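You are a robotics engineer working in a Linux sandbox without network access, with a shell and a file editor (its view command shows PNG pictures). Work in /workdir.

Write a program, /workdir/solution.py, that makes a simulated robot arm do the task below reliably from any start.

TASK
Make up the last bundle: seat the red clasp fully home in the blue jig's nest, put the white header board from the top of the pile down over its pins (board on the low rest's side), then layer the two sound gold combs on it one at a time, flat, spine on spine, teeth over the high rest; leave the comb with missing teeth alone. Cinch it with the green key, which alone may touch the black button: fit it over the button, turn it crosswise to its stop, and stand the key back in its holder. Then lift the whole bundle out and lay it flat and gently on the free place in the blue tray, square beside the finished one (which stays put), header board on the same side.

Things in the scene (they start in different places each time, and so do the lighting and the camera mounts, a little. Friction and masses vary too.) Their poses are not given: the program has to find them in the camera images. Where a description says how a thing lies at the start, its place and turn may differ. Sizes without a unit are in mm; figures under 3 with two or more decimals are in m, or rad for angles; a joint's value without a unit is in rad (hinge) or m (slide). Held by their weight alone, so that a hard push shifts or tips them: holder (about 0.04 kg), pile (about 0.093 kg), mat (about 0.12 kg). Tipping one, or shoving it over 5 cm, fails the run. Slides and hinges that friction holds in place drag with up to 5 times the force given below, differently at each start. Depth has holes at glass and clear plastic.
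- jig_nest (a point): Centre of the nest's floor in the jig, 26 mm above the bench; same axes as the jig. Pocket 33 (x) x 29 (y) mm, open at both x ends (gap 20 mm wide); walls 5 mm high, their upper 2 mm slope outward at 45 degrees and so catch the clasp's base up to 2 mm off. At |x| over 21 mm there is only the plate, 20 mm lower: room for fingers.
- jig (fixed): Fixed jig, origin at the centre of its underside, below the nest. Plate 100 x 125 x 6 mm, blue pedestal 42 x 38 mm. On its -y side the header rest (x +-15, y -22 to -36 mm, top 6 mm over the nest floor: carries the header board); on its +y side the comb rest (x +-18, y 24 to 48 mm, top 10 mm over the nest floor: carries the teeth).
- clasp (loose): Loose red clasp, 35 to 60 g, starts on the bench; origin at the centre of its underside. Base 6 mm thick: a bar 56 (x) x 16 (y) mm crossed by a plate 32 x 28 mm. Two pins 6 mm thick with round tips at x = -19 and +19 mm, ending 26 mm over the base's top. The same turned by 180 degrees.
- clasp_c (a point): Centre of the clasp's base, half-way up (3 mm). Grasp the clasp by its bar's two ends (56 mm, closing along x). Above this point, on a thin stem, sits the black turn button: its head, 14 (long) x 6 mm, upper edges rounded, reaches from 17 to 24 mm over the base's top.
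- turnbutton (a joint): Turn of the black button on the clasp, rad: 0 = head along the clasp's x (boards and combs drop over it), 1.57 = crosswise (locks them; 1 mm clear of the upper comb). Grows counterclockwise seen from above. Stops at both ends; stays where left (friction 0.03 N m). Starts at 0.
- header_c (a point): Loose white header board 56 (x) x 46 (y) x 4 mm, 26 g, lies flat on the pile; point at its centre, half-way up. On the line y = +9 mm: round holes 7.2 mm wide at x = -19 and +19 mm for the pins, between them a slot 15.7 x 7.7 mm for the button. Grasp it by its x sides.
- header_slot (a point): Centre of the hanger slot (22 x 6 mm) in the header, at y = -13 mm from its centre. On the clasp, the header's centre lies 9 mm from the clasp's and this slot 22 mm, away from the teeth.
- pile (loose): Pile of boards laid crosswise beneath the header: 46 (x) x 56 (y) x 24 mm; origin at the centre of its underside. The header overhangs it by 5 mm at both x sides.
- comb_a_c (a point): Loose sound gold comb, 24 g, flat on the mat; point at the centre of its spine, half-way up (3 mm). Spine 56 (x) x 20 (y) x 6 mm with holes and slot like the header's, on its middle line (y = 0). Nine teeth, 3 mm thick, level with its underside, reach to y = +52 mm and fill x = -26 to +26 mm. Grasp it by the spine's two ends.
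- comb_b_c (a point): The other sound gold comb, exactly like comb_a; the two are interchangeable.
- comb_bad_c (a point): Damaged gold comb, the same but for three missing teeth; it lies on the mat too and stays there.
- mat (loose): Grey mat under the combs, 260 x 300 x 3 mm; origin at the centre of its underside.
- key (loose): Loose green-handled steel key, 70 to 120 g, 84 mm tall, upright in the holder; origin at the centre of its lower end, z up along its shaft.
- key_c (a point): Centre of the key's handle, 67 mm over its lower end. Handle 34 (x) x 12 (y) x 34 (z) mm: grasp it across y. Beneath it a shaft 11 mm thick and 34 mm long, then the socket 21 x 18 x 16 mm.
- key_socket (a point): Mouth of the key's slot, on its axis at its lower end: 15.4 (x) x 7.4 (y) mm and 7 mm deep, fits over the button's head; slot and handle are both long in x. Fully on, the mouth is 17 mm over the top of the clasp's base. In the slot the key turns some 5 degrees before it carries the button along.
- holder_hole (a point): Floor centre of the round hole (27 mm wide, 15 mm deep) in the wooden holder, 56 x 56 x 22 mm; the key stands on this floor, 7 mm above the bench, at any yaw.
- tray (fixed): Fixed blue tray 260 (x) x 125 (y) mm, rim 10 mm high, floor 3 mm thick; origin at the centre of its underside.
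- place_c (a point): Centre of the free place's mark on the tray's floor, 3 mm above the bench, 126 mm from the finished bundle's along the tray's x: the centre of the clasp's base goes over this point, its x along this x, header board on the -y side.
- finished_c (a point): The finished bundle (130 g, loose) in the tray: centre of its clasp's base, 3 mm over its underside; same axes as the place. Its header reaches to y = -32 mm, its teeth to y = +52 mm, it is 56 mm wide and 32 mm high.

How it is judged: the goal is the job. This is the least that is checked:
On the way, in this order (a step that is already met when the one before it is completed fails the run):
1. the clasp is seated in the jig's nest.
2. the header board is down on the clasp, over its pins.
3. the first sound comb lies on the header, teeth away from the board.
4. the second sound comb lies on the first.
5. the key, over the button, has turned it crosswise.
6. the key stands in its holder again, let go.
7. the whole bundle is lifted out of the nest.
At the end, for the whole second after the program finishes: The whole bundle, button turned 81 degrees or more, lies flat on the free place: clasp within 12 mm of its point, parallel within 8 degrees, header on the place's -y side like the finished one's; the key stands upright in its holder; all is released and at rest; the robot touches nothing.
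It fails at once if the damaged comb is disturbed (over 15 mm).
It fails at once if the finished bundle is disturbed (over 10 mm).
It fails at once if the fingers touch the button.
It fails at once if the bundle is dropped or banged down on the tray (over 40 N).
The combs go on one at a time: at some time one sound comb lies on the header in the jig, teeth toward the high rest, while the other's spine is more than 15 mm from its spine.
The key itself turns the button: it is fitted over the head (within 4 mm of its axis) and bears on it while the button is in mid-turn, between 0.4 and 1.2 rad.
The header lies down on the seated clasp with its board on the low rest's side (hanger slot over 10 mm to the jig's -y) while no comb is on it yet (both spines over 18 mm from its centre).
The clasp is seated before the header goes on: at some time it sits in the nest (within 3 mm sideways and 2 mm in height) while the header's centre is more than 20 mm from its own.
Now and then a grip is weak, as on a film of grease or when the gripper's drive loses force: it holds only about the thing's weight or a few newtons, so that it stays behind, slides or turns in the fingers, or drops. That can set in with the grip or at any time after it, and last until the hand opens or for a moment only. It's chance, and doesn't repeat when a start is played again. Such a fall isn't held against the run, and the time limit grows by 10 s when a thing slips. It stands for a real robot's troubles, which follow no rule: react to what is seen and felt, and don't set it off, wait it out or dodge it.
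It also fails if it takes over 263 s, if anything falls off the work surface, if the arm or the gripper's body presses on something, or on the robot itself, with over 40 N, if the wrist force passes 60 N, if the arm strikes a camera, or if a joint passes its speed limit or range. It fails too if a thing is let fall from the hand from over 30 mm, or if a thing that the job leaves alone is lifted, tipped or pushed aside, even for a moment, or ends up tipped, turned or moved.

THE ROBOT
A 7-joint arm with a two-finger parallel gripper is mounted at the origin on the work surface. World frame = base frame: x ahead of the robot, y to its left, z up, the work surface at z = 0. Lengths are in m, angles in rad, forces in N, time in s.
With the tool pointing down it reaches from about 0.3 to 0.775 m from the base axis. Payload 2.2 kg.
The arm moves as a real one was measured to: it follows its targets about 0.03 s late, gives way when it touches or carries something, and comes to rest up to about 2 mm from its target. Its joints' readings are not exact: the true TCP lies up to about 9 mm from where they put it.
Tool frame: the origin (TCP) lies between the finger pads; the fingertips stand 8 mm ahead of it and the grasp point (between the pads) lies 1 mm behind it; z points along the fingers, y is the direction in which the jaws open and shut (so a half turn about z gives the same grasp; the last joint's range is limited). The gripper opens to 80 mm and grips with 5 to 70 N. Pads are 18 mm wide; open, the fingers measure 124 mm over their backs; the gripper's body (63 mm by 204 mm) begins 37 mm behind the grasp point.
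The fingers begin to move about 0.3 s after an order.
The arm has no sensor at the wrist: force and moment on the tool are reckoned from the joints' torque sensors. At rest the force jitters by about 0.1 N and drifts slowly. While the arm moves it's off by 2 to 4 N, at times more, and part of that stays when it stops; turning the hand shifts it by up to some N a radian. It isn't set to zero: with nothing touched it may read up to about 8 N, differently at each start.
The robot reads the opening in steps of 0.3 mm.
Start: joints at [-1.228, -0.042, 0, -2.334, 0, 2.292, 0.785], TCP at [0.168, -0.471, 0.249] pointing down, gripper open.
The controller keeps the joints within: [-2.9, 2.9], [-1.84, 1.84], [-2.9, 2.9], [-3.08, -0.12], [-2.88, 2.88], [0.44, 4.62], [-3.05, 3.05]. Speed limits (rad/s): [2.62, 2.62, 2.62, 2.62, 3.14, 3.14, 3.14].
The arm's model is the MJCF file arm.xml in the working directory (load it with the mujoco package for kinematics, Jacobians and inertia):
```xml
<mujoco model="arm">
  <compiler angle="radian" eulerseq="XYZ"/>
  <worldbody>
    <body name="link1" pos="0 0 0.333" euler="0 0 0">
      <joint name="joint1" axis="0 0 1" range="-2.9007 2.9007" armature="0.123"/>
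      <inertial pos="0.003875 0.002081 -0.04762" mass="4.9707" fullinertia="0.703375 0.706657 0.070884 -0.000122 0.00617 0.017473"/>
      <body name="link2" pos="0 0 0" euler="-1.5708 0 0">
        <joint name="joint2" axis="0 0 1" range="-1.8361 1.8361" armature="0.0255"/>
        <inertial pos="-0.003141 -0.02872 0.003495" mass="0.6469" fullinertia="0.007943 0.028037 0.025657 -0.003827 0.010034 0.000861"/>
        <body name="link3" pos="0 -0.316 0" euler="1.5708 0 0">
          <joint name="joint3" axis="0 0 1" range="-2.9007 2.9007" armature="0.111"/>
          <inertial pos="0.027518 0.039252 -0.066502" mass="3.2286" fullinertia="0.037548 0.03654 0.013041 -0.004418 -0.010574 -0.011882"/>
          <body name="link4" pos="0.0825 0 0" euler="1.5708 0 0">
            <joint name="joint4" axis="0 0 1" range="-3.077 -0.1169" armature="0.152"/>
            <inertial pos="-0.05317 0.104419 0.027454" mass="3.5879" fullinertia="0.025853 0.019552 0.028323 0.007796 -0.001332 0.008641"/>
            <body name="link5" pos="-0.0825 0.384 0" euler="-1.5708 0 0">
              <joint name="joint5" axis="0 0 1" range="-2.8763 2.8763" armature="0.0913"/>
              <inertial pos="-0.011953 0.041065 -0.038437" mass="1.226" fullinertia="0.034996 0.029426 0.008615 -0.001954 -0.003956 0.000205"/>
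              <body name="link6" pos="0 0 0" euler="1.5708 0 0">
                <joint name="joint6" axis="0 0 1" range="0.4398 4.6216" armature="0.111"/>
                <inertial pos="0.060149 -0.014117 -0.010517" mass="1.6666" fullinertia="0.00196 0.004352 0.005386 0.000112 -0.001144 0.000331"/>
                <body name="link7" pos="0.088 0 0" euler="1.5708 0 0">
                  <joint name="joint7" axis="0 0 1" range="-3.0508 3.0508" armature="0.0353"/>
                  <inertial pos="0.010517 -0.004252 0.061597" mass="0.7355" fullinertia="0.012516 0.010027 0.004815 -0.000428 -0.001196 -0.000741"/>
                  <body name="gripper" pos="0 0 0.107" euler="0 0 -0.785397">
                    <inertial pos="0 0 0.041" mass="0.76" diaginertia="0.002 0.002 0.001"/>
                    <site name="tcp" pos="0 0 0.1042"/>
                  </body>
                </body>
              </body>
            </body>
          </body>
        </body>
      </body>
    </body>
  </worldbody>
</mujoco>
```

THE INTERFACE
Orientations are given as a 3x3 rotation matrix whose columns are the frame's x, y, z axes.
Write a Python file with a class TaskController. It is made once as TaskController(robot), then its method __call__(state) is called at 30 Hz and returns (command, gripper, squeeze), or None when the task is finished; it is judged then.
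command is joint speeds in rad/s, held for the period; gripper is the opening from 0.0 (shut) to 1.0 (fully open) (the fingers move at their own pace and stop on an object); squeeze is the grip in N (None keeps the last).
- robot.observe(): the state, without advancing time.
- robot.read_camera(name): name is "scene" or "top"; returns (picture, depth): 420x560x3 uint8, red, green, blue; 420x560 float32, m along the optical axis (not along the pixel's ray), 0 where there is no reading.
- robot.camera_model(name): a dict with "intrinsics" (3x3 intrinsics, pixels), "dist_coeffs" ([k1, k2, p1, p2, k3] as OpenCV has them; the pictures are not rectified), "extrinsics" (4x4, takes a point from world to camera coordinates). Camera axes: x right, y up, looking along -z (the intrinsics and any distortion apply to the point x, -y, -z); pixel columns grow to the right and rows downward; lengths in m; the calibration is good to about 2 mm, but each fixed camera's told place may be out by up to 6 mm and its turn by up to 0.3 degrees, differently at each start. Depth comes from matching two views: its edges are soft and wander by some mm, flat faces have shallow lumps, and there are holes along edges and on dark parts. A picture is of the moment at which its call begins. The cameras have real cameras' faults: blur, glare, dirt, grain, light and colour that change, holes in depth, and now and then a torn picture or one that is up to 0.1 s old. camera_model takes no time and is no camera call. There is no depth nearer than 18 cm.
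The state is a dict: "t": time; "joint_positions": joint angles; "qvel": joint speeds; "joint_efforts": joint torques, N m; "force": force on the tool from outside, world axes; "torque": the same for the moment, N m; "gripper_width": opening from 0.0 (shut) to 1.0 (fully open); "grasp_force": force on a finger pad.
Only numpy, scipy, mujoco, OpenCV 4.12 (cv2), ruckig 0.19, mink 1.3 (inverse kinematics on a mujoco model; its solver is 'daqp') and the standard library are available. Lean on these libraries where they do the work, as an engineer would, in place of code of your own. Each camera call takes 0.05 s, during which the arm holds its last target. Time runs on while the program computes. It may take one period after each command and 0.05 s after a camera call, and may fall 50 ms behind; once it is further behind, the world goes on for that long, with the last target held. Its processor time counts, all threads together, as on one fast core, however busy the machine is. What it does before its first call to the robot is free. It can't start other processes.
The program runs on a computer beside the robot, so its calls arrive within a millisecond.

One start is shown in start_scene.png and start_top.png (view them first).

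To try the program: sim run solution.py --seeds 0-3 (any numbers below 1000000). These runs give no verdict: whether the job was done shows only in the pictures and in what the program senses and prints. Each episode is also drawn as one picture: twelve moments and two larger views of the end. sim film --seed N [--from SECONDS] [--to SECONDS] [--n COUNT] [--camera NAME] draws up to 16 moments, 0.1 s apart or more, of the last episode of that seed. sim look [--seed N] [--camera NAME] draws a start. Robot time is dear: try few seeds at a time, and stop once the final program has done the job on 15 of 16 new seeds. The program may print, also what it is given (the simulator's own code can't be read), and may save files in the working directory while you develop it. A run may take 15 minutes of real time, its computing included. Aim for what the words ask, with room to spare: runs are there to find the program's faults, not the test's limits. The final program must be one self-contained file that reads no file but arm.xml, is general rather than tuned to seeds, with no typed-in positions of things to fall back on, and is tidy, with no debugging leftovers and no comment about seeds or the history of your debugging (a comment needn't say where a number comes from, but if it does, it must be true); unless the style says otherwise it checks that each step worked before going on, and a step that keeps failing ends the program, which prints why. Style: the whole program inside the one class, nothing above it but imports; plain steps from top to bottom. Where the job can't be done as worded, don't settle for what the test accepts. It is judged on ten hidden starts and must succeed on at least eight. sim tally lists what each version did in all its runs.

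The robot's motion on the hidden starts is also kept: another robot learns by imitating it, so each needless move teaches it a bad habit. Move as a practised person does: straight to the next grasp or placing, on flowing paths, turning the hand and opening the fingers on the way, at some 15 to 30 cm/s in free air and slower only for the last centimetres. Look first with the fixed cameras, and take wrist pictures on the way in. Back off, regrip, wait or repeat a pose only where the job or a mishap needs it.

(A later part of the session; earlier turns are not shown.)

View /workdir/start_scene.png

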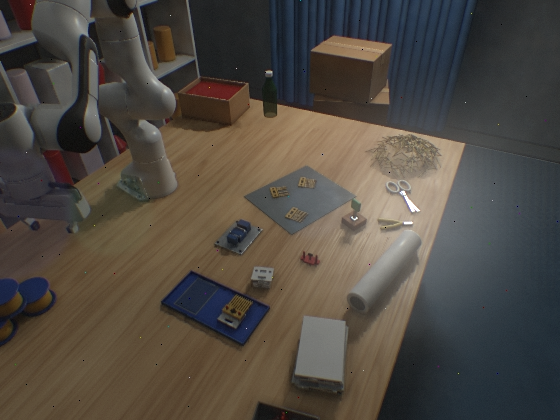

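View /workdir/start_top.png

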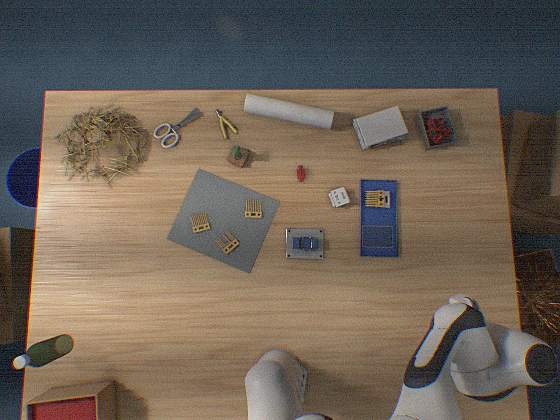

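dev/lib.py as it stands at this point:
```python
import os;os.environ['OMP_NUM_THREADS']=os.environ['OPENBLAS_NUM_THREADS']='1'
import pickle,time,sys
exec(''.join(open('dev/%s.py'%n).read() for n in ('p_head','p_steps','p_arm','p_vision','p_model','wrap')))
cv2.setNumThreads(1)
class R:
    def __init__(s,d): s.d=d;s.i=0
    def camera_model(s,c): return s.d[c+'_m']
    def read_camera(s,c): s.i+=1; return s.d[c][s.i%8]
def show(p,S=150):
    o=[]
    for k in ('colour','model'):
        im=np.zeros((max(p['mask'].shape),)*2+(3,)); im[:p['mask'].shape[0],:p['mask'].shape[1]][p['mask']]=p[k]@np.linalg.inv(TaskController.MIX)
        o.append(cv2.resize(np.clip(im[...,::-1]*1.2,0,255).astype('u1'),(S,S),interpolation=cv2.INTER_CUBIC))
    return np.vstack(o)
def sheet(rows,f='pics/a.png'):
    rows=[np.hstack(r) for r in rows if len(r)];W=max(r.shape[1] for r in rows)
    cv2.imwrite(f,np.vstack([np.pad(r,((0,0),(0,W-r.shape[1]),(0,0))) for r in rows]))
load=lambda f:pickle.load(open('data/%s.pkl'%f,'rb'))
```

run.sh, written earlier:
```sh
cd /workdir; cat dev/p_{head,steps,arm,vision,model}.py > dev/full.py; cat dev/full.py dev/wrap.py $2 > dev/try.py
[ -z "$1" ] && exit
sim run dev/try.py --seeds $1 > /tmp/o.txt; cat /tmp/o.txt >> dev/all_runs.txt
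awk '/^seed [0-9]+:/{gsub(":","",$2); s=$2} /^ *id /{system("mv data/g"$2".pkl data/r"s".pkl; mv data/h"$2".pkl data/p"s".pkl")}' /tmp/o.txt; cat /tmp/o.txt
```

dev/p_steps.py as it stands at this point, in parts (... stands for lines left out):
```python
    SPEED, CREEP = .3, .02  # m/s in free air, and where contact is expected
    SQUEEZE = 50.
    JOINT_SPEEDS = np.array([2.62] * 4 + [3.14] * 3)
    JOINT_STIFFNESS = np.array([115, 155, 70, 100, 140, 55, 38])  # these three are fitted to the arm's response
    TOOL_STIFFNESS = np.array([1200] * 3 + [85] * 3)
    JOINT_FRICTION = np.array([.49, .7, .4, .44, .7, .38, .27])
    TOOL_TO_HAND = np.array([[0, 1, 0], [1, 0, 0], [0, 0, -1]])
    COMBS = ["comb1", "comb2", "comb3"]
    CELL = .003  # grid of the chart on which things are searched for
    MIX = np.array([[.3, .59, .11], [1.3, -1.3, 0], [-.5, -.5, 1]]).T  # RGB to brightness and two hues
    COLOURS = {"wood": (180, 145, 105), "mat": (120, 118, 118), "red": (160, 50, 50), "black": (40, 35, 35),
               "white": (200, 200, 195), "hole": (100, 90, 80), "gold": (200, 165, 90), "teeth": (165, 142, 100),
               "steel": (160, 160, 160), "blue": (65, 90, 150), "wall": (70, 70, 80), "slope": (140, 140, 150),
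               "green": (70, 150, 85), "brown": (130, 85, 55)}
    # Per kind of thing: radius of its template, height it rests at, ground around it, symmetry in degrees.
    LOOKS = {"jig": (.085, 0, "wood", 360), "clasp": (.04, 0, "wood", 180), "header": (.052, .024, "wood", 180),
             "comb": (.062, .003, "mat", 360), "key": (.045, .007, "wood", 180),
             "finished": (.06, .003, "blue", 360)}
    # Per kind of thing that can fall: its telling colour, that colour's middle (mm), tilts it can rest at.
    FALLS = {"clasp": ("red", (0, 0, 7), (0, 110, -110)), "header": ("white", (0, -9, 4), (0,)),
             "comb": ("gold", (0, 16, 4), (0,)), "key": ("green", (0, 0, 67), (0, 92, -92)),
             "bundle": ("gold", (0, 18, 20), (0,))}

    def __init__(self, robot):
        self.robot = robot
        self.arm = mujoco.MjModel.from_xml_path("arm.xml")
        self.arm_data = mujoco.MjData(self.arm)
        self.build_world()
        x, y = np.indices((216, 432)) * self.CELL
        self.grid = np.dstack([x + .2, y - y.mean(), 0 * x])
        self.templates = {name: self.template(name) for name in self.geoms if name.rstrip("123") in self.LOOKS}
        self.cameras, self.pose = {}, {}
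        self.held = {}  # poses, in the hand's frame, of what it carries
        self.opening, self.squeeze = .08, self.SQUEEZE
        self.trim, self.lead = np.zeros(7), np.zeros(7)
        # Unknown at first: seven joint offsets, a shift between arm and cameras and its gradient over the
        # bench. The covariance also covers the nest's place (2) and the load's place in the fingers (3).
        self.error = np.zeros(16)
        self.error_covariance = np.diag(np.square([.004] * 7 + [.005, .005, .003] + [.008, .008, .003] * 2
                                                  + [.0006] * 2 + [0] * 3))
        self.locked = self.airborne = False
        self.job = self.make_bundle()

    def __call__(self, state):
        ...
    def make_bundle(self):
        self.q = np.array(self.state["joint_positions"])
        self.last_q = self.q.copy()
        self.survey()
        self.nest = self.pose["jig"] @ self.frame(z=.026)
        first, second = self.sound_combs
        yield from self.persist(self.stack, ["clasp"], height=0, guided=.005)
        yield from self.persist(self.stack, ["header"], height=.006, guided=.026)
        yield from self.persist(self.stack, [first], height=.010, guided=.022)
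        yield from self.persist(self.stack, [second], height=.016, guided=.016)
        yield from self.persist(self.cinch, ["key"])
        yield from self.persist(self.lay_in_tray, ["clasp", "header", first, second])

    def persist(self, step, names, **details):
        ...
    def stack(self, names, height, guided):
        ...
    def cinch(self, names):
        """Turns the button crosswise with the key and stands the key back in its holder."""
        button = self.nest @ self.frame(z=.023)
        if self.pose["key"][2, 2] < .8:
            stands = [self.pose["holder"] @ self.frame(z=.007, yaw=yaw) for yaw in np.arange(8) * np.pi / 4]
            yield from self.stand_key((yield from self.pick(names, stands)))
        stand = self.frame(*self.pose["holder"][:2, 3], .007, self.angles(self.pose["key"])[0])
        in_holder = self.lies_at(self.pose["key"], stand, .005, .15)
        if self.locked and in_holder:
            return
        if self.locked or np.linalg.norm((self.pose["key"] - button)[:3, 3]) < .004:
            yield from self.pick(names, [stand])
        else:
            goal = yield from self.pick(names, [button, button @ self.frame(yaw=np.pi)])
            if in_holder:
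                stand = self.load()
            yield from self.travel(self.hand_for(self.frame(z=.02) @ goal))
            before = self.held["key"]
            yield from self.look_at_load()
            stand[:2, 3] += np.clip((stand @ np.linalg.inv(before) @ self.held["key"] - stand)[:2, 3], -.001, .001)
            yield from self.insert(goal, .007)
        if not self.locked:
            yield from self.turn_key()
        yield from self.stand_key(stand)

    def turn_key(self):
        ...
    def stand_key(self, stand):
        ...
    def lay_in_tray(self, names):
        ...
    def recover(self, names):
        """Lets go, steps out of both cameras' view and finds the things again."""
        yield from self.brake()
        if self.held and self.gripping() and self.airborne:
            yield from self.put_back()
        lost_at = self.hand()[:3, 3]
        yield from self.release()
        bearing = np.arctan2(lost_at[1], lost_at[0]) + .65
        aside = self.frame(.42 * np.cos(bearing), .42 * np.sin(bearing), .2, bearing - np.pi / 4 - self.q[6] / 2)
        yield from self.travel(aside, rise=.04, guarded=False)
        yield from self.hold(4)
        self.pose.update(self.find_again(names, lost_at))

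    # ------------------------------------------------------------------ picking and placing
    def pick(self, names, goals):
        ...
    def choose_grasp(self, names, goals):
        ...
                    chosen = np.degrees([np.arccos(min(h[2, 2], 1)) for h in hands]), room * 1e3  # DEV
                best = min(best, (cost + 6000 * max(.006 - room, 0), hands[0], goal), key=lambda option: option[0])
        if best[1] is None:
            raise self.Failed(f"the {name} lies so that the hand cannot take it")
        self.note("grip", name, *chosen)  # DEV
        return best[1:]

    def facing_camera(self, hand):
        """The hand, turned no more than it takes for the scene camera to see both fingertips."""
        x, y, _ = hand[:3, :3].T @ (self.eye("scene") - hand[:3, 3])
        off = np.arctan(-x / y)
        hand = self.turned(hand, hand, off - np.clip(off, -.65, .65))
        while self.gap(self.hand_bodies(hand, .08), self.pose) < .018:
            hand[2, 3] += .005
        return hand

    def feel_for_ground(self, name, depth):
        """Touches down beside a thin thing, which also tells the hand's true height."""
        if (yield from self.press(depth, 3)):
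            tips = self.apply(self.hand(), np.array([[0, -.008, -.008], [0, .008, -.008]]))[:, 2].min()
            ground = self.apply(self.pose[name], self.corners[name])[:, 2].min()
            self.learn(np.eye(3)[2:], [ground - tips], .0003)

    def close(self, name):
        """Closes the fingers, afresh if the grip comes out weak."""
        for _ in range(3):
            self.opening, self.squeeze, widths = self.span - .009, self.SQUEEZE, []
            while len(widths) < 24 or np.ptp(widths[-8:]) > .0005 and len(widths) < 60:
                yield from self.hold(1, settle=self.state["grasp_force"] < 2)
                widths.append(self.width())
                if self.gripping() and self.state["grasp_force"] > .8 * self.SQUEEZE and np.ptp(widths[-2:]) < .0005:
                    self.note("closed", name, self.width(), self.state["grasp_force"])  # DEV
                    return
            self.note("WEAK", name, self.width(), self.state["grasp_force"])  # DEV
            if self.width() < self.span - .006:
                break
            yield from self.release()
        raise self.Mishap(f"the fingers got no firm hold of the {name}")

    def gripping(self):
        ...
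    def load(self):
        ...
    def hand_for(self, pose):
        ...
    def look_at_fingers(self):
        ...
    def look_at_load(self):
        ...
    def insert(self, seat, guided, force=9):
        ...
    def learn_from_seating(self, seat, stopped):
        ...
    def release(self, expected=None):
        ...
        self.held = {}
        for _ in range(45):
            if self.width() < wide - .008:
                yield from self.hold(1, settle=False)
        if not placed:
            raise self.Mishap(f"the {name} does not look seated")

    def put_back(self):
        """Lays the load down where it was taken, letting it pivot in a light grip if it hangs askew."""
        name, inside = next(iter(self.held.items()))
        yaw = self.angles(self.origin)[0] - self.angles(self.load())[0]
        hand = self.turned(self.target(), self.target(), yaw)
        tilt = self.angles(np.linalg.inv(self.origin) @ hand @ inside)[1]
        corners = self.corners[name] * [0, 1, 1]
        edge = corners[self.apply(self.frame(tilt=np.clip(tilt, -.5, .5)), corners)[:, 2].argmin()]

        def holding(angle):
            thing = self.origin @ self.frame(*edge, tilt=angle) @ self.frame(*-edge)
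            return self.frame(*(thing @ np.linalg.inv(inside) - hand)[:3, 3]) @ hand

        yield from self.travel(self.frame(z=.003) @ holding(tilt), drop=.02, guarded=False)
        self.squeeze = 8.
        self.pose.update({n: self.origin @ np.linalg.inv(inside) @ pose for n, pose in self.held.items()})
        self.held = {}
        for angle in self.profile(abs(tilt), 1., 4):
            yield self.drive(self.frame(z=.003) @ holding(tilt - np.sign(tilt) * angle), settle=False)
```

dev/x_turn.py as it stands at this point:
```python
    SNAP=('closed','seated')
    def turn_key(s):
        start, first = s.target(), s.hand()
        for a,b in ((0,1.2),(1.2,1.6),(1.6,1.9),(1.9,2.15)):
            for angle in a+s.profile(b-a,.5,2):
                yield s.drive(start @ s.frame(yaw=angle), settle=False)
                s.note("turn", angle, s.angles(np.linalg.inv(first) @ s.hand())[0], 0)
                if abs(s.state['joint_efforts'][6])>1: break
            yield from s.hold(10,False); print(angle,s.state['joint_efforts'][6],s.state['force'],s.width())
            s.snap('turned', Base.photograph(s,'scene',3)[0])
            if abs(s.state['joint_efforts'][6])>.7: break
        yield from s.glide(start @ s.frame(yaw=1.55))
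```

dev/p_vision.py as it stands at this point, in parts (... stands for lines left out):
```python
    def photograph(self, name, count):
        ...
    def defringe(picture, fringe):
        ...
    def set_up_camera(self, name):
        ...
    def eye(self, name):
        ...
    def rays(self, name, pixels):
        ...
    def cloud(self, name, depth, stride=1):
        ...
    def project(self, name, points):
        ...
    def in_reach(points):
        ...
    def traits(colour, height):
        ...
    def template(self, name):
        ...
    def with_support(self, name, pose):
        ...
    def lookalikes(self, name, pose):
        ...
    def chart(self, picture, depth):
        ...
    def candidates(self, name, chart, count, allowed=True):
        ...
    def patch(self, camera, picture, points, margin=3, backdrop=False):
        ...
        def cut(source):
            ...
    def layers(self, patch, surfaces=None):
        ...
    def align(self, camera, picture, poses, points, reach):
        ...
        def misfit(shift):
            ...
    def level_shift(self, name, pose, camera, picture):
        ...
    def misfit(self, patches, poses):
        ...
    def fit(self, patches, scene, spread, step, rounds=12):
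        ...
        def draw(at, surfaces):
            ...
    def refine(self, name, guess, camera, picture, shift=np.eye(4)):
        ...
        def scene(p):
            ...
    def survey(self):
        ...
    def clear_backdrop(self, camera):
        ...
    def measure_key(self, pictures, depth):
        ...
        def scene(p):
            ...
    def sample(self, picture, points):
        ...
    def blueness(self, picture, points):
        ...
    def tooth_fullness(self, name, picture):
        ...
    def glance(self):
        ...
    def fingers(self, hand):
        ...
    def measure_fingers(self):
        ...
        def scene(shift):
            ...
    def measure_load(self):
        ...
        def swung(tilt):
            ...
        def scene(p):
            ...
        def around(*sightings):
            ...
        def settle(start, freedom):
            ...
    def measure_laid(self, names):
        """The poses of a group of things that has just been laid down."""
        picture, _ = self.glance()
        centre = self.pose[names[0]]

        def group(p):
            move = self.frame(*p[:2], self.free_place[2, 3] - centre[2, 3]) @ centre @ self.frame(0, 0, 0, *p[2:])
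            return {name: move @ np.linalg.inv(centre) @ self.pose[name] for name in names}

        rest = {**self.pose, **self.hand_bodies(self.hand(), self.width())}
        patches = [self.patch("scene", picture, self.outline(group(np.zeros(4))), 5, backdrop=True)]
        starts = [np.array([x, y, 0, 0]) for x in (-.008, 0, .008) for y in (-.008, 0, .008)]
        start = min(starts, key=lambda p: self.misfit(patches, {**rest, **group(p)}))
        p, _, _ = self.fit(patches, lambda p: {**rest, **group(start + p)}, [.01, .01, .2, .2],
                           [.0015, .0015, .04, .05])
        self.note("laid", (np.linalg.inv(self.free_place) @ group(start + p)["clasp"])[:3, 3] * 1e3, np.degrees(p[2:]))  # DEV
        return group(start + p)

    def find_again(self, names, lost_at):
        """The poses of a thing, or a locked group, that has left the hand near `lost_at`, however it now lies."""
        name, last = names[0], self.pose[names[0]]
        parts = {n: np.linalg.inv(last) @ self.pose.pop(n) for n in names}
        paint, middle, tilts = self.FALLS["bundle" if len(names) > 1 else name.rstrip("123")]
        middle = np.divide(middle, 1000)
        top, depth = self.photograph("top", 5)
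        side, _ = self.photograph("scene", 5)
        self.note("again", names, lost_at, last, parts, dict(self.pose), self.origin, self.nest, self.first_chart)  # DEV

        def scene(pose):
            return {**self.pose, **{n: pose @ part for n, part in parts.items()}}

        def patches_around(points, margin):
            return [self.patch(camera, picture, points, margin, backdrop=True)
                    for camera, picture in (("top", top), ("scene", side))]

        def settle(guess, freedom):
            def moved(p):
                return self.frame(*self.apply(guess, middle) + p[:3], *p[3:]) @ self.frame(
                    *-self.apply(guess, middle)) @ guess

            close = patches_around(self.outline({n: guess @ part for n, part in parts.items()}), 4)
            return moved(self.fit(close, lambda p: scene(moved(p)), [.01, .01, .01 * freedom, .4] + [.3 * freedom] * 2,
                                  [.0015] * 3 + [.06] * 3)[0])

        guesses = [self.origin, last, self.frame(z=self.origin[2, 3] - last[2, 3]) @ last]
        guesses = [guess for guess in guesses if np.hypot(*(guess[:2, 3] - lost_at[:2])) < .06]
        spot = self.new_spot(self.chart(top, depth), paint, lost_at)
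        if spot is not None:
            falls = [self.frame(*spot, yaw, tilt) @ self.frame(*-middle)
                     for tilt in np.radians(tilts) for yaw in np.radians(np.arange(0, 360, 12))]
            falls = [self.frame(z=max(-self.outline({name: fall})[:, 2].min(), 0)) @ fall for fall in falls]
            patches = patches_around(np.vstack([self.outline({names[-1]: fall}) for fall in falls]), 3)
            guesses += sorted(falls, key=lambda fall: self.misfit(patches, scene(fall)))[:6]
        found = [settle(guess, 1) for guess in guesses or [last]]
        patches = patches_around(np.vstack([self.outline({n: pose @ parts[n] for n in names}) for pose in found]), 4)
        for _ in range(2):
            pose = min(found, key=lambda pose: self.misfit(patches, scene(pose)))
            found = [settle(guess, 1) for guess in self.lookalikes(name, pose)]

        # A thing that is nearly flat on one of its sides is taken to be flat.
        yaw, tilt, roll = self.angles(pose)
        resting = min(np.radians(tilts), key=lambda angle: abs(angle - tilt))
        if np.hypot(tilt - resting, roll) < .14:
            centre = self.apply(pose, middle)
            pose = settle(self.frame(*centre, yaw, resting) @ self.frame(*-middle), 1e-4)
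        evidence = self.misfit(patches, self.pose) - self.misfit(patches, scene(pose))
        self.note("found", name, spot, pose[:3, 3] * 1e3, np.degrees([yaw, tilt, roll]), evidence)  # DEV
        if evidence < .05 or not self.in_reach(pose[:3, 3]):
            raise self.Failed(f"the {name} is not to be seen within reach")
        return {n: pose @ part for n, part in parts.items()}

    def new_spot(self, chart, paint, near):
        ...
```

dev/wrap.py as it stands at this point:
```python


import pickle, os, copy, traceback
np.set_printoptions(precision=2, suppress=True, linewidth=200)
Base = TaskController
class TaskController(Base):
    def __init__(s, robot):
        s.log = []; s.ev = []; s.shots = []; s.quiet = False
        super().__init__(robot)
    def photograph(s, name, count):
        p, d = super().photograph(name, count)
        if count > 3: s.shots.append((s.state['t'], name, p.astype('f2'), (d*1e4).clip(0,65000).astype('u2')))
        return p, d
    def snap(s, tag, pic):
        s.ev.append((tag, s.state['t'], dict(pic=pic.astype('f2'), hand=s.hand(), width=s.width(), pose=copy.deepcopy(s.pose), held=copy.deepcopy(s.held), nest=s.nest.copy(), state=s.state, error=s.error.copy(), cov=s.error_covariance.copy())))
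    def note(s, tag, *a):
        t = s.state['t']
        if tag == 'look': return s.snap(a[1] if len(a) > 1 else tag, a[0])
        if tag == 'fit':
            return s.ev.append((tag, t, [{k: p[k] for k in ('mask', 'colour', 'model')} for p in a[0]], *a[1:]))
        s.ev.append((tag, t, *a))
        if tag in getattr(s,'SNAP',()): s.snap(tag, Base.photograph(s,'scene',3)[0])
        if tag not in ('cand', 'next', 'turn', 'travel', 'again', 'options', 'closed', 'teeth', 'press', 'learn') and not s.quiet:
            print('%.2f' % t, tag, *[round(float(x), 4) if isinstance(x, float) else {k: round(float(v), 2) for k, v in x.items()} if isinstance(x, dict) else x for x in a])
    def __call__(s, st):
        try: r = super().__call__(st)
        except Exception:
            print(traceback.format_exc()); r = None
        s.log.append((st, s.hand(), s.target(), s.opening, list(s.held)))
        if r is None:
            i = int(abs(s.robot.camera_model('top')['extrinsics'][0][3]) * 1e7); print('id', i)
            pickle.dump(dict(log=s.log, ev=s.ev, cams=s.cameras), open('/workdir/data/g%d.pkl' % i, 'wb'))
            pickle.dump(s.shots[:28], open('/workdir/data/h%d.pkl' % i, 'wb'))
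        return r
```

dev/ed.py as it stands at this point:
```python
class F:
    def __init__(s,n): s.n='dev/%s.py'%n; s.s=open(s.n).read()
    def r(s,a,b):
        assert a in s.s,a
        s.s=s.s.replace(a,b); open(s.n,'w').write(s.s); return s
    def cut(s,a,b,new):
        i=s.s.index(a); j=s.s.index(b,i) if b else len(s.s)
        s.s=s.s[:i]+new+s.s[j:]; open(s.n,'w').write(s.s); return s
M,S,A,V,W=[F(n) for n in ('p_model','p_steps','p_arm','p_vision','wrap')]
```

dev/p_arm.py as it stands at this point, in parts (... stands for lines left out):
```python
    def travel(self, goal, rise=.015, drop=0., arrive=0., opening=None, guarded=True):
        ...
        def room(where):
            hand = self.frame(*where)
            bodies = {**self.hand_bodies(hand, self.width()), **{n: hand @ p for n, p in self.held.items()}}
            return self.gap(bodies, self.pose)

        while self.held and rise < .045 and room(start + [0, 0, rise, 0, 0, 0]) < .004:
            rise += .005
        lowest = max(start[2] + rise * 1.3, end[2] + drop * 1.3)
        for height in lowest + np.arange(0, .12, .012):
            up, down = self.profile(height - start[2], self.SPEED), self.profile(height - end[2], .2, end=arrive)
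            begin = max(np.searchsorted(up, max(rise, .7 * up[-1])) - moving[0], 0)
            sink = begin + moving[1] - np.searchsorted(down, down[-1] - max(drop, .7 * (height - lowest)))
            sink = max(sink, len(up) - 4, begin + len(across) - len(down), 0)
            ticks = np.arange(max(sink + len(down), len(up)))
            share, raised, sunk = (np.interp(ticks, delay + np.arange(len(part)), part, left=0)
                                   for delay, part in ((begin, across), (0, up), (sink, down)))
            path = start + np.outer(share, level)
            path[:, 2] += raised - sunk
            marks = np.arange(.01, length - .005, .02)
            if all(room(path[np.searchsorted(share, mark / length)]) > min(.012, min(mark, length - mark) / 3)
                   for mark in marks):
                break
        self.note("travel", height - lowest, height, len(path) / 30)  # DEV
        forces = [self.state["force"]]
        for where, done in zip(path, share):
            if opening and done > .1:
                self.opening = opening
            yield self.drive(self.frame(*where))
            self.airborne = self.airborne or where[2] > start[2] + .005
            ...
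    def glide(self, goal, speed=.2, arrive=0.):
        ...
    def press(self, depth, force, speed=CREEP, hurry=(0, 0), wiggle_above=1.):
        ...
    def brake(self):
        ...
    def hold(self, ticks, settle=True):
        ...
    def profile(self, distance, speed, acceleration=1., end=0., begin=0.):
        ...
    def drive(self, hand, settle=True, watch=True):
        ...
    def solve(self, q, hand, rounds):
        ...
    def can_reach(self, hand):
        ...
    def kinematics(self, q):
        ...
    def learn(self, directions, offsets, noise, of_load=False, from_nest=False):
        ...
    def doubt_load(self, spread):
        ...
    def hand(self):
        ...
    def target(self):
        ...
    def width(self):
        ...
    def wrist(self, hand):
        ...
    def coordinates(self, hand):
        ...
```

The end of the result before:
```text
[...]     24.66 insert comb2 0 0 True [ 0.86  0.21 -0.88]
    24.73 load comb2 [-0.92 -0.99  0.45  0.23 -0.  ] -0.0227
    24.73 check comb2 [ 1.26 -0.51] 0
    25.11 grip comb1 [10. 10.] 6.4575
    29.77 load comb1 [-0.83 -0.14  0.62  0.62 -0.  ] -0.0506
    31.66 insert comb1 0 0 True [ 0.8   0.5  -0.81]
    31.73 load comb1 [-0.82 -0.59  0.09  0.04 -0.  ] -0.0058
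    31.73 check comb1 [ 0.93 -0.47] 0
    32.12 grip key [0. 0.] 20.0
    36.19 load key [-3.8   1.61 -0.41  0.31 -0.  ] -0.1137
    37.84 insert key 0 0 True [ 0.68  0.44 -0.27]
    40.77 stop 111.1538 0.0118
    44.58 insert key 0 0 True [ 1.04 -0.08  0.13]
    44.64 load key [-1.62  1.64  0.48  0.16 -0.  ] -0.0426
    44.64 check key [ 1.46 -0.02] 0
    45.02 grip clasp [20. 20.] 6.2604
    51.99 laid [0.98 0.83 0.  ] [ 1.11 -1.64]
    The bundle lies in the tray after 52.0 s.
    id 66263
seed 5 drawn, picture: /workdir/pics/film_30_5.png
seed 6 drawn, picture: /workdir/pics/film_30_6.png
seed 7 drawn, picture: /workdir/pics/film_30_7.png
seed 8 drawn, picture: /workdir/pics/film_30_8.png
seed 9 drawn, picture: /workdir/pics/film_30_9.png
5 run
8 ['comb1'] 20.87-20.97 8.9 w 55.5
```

```bash
cd /workdir; python - <<'E'
import sys;sys.path.insert(0,'dev')
from lib import *
L=[]
for s in '156789':
    d=load('r'+s);E=d['ev'];i=[k for k,e in enumerate(E) if e[0]=='laid'][0];L.append(show(E[i-1][2][0],320))
    c=TaskController(None);K=[l for l in d['log'] if l[4]==['key']];a,b=[c.kinematics(l[0]['joint_positions'])[0] for l in (K[0],K[-1])]
    ts=[e[1] for e in E if e[0]=='insert' and e[2]=='key'][1:]
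    up=np.array([(c.kinematics(l[0]['joint_positions'])[0]@c.frame(z=-.072)-a@c.frame(z=-.072))[:3,3]*1e3 for l in K[:30]])
    print(s,[(c.kinematics([l for l in K if l[0]['t']>=t-.3][0][0]['joint_positions'])[0]-a)[:3,3]*1e3 for t in ts],'lift',up[np.searchsorted(up[:20,2],15)])
sheet([L])
E
```

View /workdir/pics/a.png

```text
1 [array([ 2.92, -0.05, 14.26]), array([ 1.47,  1.08, 14.17]), array([ 1.08, -1.12,  0.64])] lift [ 1.29 -0.94 17.16]
5 [array([ 0.07, -0.62, -0.11])] lift [ 1.42 -0.47 17.48]
6 [array([ 1.1 , -0.13, -0.14])] lift [ 1.43 -0.58 16.77]
7 [array([ 1.03,  0.28, -0.07])] lift [ 1.52 -0.28 16.82]
8 [array([-0.25, -1.11, -0.05])] lift [ 1.6  -0.27 17.18]
9 [array([ 0.93, -0.24, -0.22])] lift [ 1.52  0.2  17.47]
```

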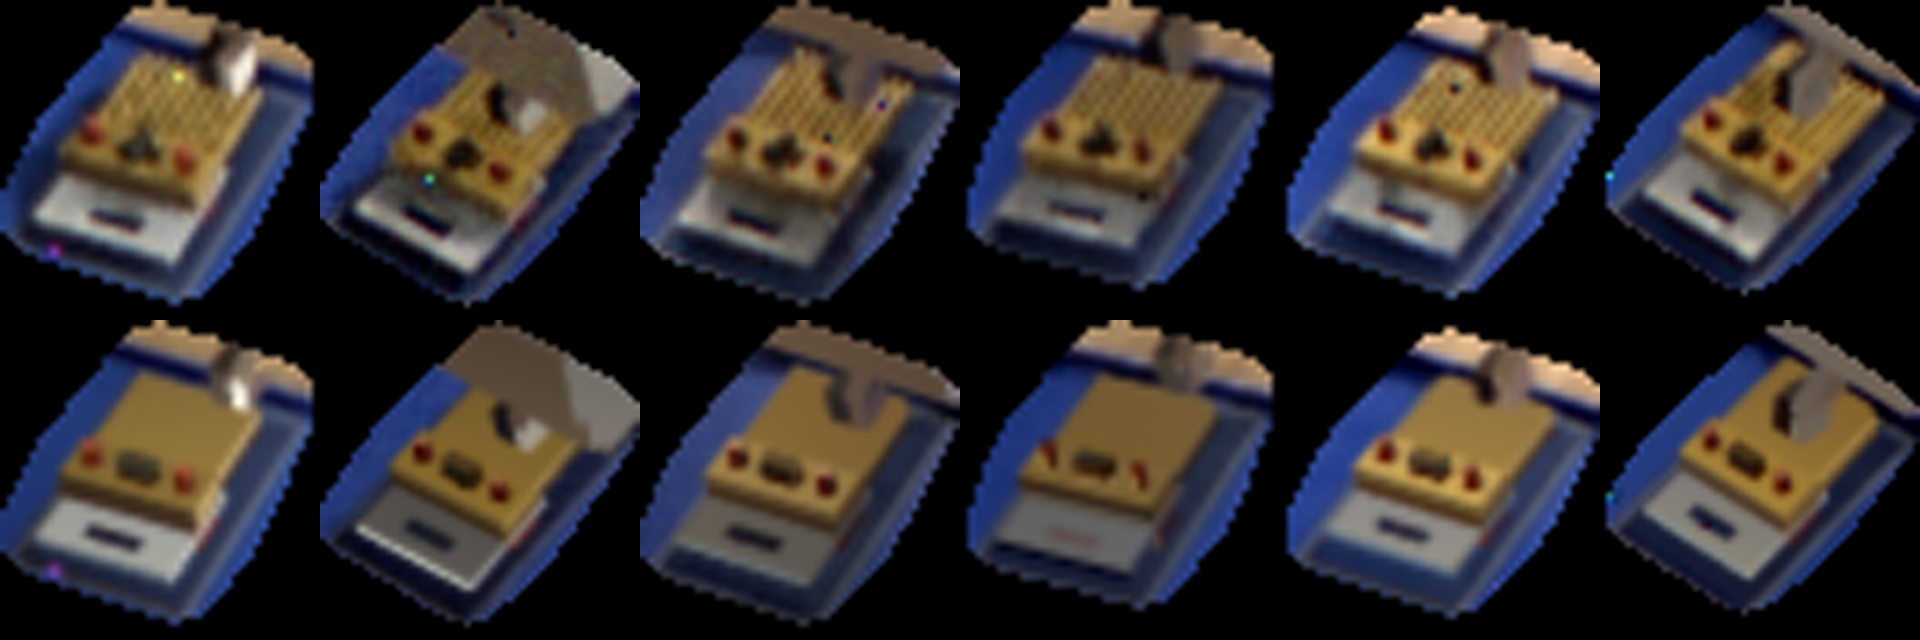

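```bash
cd /workdir; python - <<'E'
exec(open('dev/ed.py').read())
S.cut("        if self.locked or np.linalg.norm(","    def turn_key",'''        on_button = np.linalg.norm((self.pose["key"] - button)[:3, 3]) < .004
        if self.locked or on_button:
            yield from self.pick(names, [stand])
            if not self.locked:
                yield from self.turn_key()
        else:
            goal = yield from self.pick(names, [button, button @ self.frame(yaw=np.pi)])
            taken_at, taken_as = self.state["joint_positions"], self.held["key"]
            yield from self.travel(self.hand_for(self.frame(z=.02) @ goal))
            yield from self.look_at_load()
            yield from self.insert(goal, .007)
            yield from self.turn_key()
            if in_holder:  # unless the key has slid, the arm finds the hole best by going back to where it was
                slid = not self.lies_at(self.held["key"], taken_as, .004, .05)
                stand = self.kinematics(taken_at)[0] @ taken_as
                stand = stand if slid else self.kinematics(taken_at)[0] @ self.held["key"]
        yield from self.stand_key(stand)

''')
S.r('''                stand = self.kinematics(taken_at)[0] @ taken_as
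                stand = stand if slid else self.kinematics(taken_at)[0] @ self.held["key"]
''','''                stand = self.kinematics(taken_at)[0] @ (taken_as if slid else self.held["key"])
''')
V.cut("        starts = [np.array([x, y, 0, 0])","    def find_again",'''
        def misfit(p):
            return self.misfit(patches, {**rest, **group(p)})

        def settle(start):
            return start + self.fit(patches, lambda p: {**rest, **group(start + p)}, [.01, .01, .2, .2],
                                    [.0015, .0015, .04, .05])[0]

        starts = [np.array([x, y, 0, 0]) for x in (-.01, 0, .01) for y in (-.012, -.006, .006, .012)]
        p = min(settle(np.zeros(4)), settle(min(starts, key=misfit)), key=misfit)
        self.note("laid", (np.linalg.inv(self.free_place) @ group(p)["clasp"])[:3, 3] * 1e3, np.degrees(p[2:]), self.misfit(patches, rest) - misfit(p))  # DEV
        if self.misfit(patches, rest) - misfit(p) < .3:
            raise self.Mishap("the bundle is not where it was laid")
        return group(p)

''')
W.r("'press', 'learn')","'press', 'learn', 'load', 'agree', 'grip', 'rival')")
E
cat > dev/x_drop.py <<'E'
    def drive(s,hand,settle=True,watch=True):
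        done=s.__dict__.setdefault('dropped',set());k=tuple(s.held)
        if k and k not in done and s.airborne:
            if getattr(s,'dk',None)!=k: s.dk=k;s.dd=np.random.uniform(.01,.15)
            if np.hypot(*(s.hand()-s.origin)[:2,3])>s.dd:
                done.add(k);s.force_open=s.state['t']+.12;print('DROP',k,s.state['t'],s.hand()[:3,3])
        return super().drive(hand,settle,watch)
    _call=__call__
    def __call__(s,st):
        r=s._call(st)
        if r is not None and st['t']<getattr(s,'force_open',0): r=(r[0],1.,r[2])
        return r
E
bash dev/run.sh 11-12 dev/x_drop.py
```

```text
seed 11: ran (14.56 s, 2.41 s of it while the program computed)
  peaks : {'wrist_N': 7.16, 'joint_speed': 0.41}
  printed:
    DROP ('clasp',) 8.2833 [ 0.57 -0.15  0.06]
    At 8.7 s the clasp slipped in the fingers; looking again.
    11.68 found clasp [ 0.59 -0.07  0.01] [583.61 -73.22  14.24] [ -95.87 -115.08   -0.91] 0.7124
    Stopped at 11.7 s: the clasp lies so that the hand cannot take it
    id 106309
seed 12: ran (37.75 s, 7.87 s of it while the program computed)
  peaks : {'wrist_N': 23.56, 'joint_speed': 0.5}
  printed:
    DROP ('clasp',) 8.7917 [ 0.54 -0.12  0.06]
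    At 9.2 s the clasp slipped in the fingers; looking again.
    12.16 found clasp [ 0.54 -0.01  0.01] [535.   -10.42   3.54] [-8.06  1.76  9.05] 1.0435
    At 16.9 s the hand met something on its way; looking again.
    19.32 found clasp [ 0.54 -0.01  0.01] [534.91 -10.41   3.5 ] [-8.14  1.73  9.07] 1.1811
    At 23.7 s the hand met something on its way; looking again.
    26.07 found clasp [ 0.54 -0.01  0.01] [534.89 -10.45   3.5 ] [171.81  -1.61  -9.27] 1.179
    At 30.4 s the hand met something on its way; looking again.
    32.76 found clasp [ 0.54 -0.01  0.01] [534.97 -10.48   3.46] [171.75  -1.52  -8.97] 1.1781
    Stopped at 36.5 s: five tries failed, the last because the hand met something on its way
    id 146247
seed 11 drawn, picture: /workdir/pics/film_32_11.png
seed 12 drawn, picture: /workdir/pics/film_32_12.png
2 run
```

```bash
cd /workdir; python - <<'E'
exec(open('dev/ed.py').read())
S.r("(0, 110, -110)","(0, 115, -115)")
S.r("\n    def __init__",'''    # Per kind of thing, its holds: span, y and z of the line the pads close on, how far the fingertips reach
    # below that line (all mm), and whether they close along y. All but the first are makeshifts after a fall.
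    HOLDS = {"clasp": [(56, 0, 3, 2, False), (28, 0, 3, 2, True)],
             "header": [(56, 0, 2, 3, False), (56, -20, 2, 3, False), (46, -9, 2, 3, True)],
             "comb": [(56, 0, 3, 2, False), (52, 22, 2, 2, False), (52, 42, 2, 2, False), (62, 21, 2, 2, True)],
             "key": [(12, 0, 72, 8, True), (34, 0, 67, 5, False)]}

    def __init__''')
S.cut('''        if self.pose["key"][2, 2] < .8:''',"        stand = self.frame(*self.pose",'''        if self.pose["key"][2, 2] < .8:
            stands = [self.pose["holder"] @ self.frame(z=.007, yaw=yaw) for yaw in np.arange(8) * np.pi / 4]
            stand = yield from self.pick(names, stands, any_hold=True)
            yield from self.travel(self.hand_for(self.frame(z=.03) @ stand), rise=.07)
            yield from self.look_at_load()
            yield from self.stand_key(stand)
''')
S.r("            yield from self.put_back()\n",'''            turn = self.angles(self.origin)[0] - self.angles(self.load())[0]
            yield from self.lay_down(self.origin, self.turned(self.target(), self.target(), turn))
''')
S.cut("    def pick(","    def facing_camera",'''    def pick(self, names, goals, any_hold=False):
        """Grasps the first of the named things, which carries the others. Returns the goal that suits best."""
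        name = names[0]
        holds = self.HOLDS[name.rstrip("123")]
        choice = self.choose_grasp(names, goals, holds if any_hold else holds[:1])
        if choice:
            yield from self.grasp(names, *choice[:-1])
            return choice[-1]
        # It has fallen over or against something: take it any way it comes and lay it where there is room.
        spare = self.start["clasp" if name == "header" else name]
        tilt = self.angles(self.pose[name])[1]
        yaws = np.arange(8) * np.pi / 4 if name == "clasp" else [0]
        goals = [spare @ self.frame(z=.005, yaw=yaw, tilt=tilt - np.clip(tilt, -1.57, 1.57)) for yaw in yaws]
        choice = self.choose_grasp(names, goals, holds if len(names) == 1 else holds[:1])
        if not choice:
            raise self.Failed(f"the {name} lies so that the hand cannot take it")
        yield from self.grasp(names, *choice[:-1])
        yield from self.lay_down(self.frame(*spare[:3, 3], self.angles(choice[-1])[0]), self.hand_for(choice[-1]))
        raise self.Mishap(f"the {name} had to be set to rights")

    def choose_grasp(self, names, goals, holds):
        """The hand's pose, span, opening and goal that need least turning and leaning and leave room, or None."""
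        pose = self.pose[names[0]]
        others = {n: p for n, p in self.pose.items() if n not in names}
        options = [option for hold in holds for option in self.grasp_options(names[0], hold, goals)]
        best, choice = np.inf, None
        for effort, span, grasp, goal in sorted(options, key=lambda option: option[0]):
            hands = [grasp, goal @ np.linalg.inv(pose) @ grasp]
            if effort >= best or not all(map(self.can_reach, hands)):
                continue
            for play, penalty in ((.018, 0), (.007, 25)):
                room = min(min(self.gap(self.hand_bodies(self.frame(z=z) @ hand, span + play), others),
                               self.outline({"hand": hand})[:, 2].min() - .01) for hand in hands for z in (0, .025))
                cost = effort + penalty + 6000 * max(.006 - room, 0)
                if cost < best and room > -.002:
                    best, choice = cost, (grasp, span, span + play, goal)
                    self.note("grip", names[0], np.degrees([np.arccos(min(h[2, 2], 1)) for h in hands]), room * 1e3)  # DEV
        return choice

    def grasp_options(self, name, hold, goals):
        """The ways of taking a hold either way round and at any lean, each with the effort it costs."""
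        pose = self.pose[name]
        span, y, z, reach = np.divide(hold[:4], 1000)
        for yaw, tilt in ((yaw, tilt) for yaw in (0, np.pi) for tilt in np.radians(np.arange(-180, 180, 5))):
            grasp = pose @ self.frame(0, y, z, yaw + hold[4] * np.pi / 2, tilt)
            lean = np.arccos(np.clip(grasp[2, 2], -1, 1))
            tips = max(grasp[2, 3] - reach - .003 * lean * (name == "header"), .0008)
            grasp[2, 3] = tips + self.tip_depth(grasp, span)
            for goal in goals if lean < .9 and abs(tilt) < 1.6 else []:
                there = goal @ np.linalg.inv(pose) @ grasp
                lean_there = np.arccos(np.clip(there[2, 2], -1, 1))
                wrist = [self.q[6], self.wrist(grasp), self.wrist(there)]
                if span < .02 and not self.locked:
                    wrist.append(wrist[-1] - 2.2)  # the key's turn
                toward_camera = there[:3, 2] @ (self.eye("scene") - there[:3, 3])  # that would hide the load
                if lean_there < .9 and np.abs(wrist[1:]).max() < 2.9:
                    effort = np.abs(np.diff(wrist)).sum() + 25 * max(lean, lean_there) + toward_camera
                    yield effort, span, grasp, goal

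    @staticmethod
    def tip_depth(hand, opening):
        """How far below the TCP the middle between the two fingertips' lower edges is."""
        return .008 * (hand[2, 2] + abs(hand[2, 1]))

    def grasp(self, names, hand, span, opening):
        """Brings the open fingers down around a thing and closes them."""
        name, pose = names[0], self.pose[names[0]]
        self.origin, self.span = pose, span
        rise, doubt = .03, .005
        if not self.error.any():
            opening, rise, doubt = .08, 0, .01
            yield from self.travel(self.facing_camera(self.frame(z=.055) @ hand), rise)
            yield from self.look_at_fingers()
        ground = self.outline({name: pose})[:, 2].min()
        if ground < .005 or name in self.fallen:
            yield from self.travel(self.frame(z=doubt) @ hand, rise, drop=.025, arrive=self.CREEP, opening=opening)
            touched = yield from self.press(2 * doubt + .004 if ground < .005 else doubt, 3)
            if touched and name in self.fallen:
                raised = self.frame(z=self.hand()[2, 3] + .001 - hand[2, 3])
                hand, pose = raised @ hand, raised @ pose if ground < .005 else pose
            elif touched:  # the ground beside a thin thing tells the hand's true height
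                self.learn(np.eye(3)[2:], [ground + self.tip_depth(hand) - self.hand()[2, 3]], .0003)
            if np.linalg.norm((self.target() - hand)[:3, 3]) > .003:
                yield from self.glide(hand)
        else:
            yield from self.travel(hand, rise, drop=.035, opening=opening)
        self.opening = span - .009
        yield from self.glide(hand)
        yield from self.close(name)
        # Closing centres and squares the thing between the fingers.
        inside = np.linalg.inv(hand) @ pose
        inside[1:3, 3] = (np.linalg.inv(self.hand()) @ pose)[1:3, 3]
        inside = inside @ np.linalg.inv(self.pose[name])
        self.held = {n: inside @ self.pose.pop(n) for n in names}
        self.doubt_load([.0003, .002, .002 if name in self.fallen else .0005])
        self.fallen.discard(name)

''')
S.r("self.tip_depth(grasp, span)","self.tip_depth(grasp)").r("tip_depth(hand, opening)","tip_depth(hand)").r("the middle between the two fingertips' lower edges is","the fingertips' lower edges are")
S.cut("    def feel_for_ground","    def close(","")
S.cut("    def put_back(",None,'''    def lay_down(self, place, hand):
        """Lays the load at a place with the hand turned as given, letting it pivot in a light grip if it is askew."""
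        name, inside = next(iter(self.held.items()))
        tilt = self.angles(np.linalg.inv(place) @ hand @ inside)[1]
        corners = self.corners[name] * [0, 1, 1]
        edge = corners[self.apply(self.frame(tilt=np.clip(tilt, -.5, .5)), corners)[:, 2].argmin()]

        def holding(angle):
            thing = self.frame(z=.003) @ place @ self.frame(*edge, tilt=angle) @ self.frame(*-edge)
            return self.frame(*(thing @ np.linalg.inv(inside) - hand)[:3, 3]) @ hand

        yield from self.travel(holding(tilt), rise=.03, drop=.02, guarded=False)
        self.squeeze = 8.
        self.pose.update({n: place @ np.linalg.inv(inside) @ pose for n, pose in self.held.items()})
        self.held, self.origin = {}, place
        for angle in self.profile(abs(tilt), 1., 4):
            yield self.drive(holding(tilt - np.sign(tilt) * angle), settle=False)
''')
S.r("        self.survey()\n","        self.survey()\n        self.start = dict(self.pose)\n").r("        self.locked = self.air","        self.fallen = set()\n        self.locked = self.air")
S.r("self.find_again(names, lost_at))\n","self.find_again(names, lost_at))\n        self.fallen.add(names[0])\n")
A.r("            yield self.drive(self.frame(*where))\n            self.airborne","            yield self.drive(self.frame(*where), watch=guarded)\n            self.airborne")
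E
bash dev/run.sh 11-12 dev/x_drop.py
```

```text
seed 11: ran (14.22 s, 2.17 s of it while the program computed)
  peaks : {'wrist_N': 7.16, 'joint_speed': 0.41}
  printed:
    DROP ('clasp',) 7.9 [ 0.58 -0.2   0.06]
    At 8.3 s the clasp slipped in the fingers; looking again.
    11.37 found clasp [ 0.53 -0.12  0.01] [ 530.16 -114.6    15.72] [ 140.08 -118.55    3.66] 0.6922
    Stopped at 11.4 s: the clasp lies so that the hand cannot take it
    id 106309
seed 12: ran (133.21 s, 22.32 s of it while the program computed)
  peaks : {'wrist_N': 12.48, 'joint_speed': 0.88}
  printed:
    DROP ('clasp',) 7.95 [ 0.54 -0.12  0.06]
    At 8.3 s the clasp slipped in the fingers; looking again.
    11.32 found clasp [ 0.54 -0.01  0.01] [538.98 -12.84   3.86] [179.03   1.25  -9.17] 0.8971
    19.68 insert clasp 0 0 True [0.67 0.13 1.22]
    19.75 check clasp [0.77 0.29] 0
    DROP ('header',) 23.8 [ 0.46 -0.18  0.08]
    At 24.2 s the header slipped in the fingers; looking again.
    27.13 found header [ 0.47 -0.06  0.  ] [471.36 -54.68  -0.62] [-17.94   1.07   0.75] 1.4455
    36.06 insert header 0 0 True [ 0.06  0.9  -2.09]
    36.12 check header [ 0.7  -2.14] 0
    DROP ('comb1',) 40.5417 [0.48 0.1  0.08]
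    At 40.9 s the comb1 slipped in the fingers; looking again.
    43.77 found comb1 [0.49 0.05 0.05] [485.29  38.1   56.7 ] [-15.64 -26.02   0.9 ] 0.5961
    53.60 insert comb1 0 0 True [ 0.63  0.29 -0.41]
    53.67 check comb1 [-2.76  0.67] 0
    DROP ('comb2',) 58.9417 [0.53 0.11 0.08]
    At 59.3 s the comb2 slipped in the fingers; looking again.
    62.24 found comb2 [0.5  0.06 0.04] [497.3   55.76  38.58] [-10.72  -3.32   1.89] 0.56
    74.94 insert comb2 0 0 True [ 0.68  0.2  -1.25]
    75.01 check comb2 [ 0.57 -1.06] 0
    DROP ('key',) 78.8667 [ 0.56 -0.02  0.14]
    At 79.3 s the key slipped in the fingers; looking again.
    81.93 found key [ 0.57 -0.07  0.01] [498.54 -61.26   7.2 ] [81.32 92.08  6.2 ] 0.6348
    92.59 insert key 0 0 True [ 0.48  0.07 -2.81]
    92.66 check key [ 0.7  -2.89] 0
    99.80 insert key 0 0 False [-0.38  1.27 -3.46]
    102.77 stop 111.7268 0.0118
    106.10 insert key 0 0 True [ 0.52 -0.18 10.24]
    107.77 insert key 0 1 True [-0.23 -1.11 12.86]
    109.53 insert key 0 -1 True [ 0.93  1.25 -2.08]
    109.60 check key [ 0.67 -0.92] 0
    DROP ('clasp', 'header', 'comb1', 'comb2') 113.3167 [ 0.45 -0.07  0.05]
    At 113.7 s the clasp slipped in the fingers; looking again.
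    116.68 found clasp [ 0.41 -0.18  0.01] [ 406.03 -199.23   -1.53] [-10.01  -1.95  -0.53] 0.4722
    126.46 laid [-0.1  1.7  0. ] [ 0.33 -2.56] 0.1141
    At 126.5 s the bundle is not where it was laid; looking again.
    129.13 found clasp [ 0.36 -0.38  0.02] [ 354.93 -398.56    1.24] [-8.69 -3.1   0.85] 1.0371
    The bundle lies in the tray after 129.1 s.
    id 146247
seed 11 drawn, picture: /workdir/pics/film_34_11.png
seed 12 drawn, picture: /workdir/pics/film_34_12.png
2 run
```

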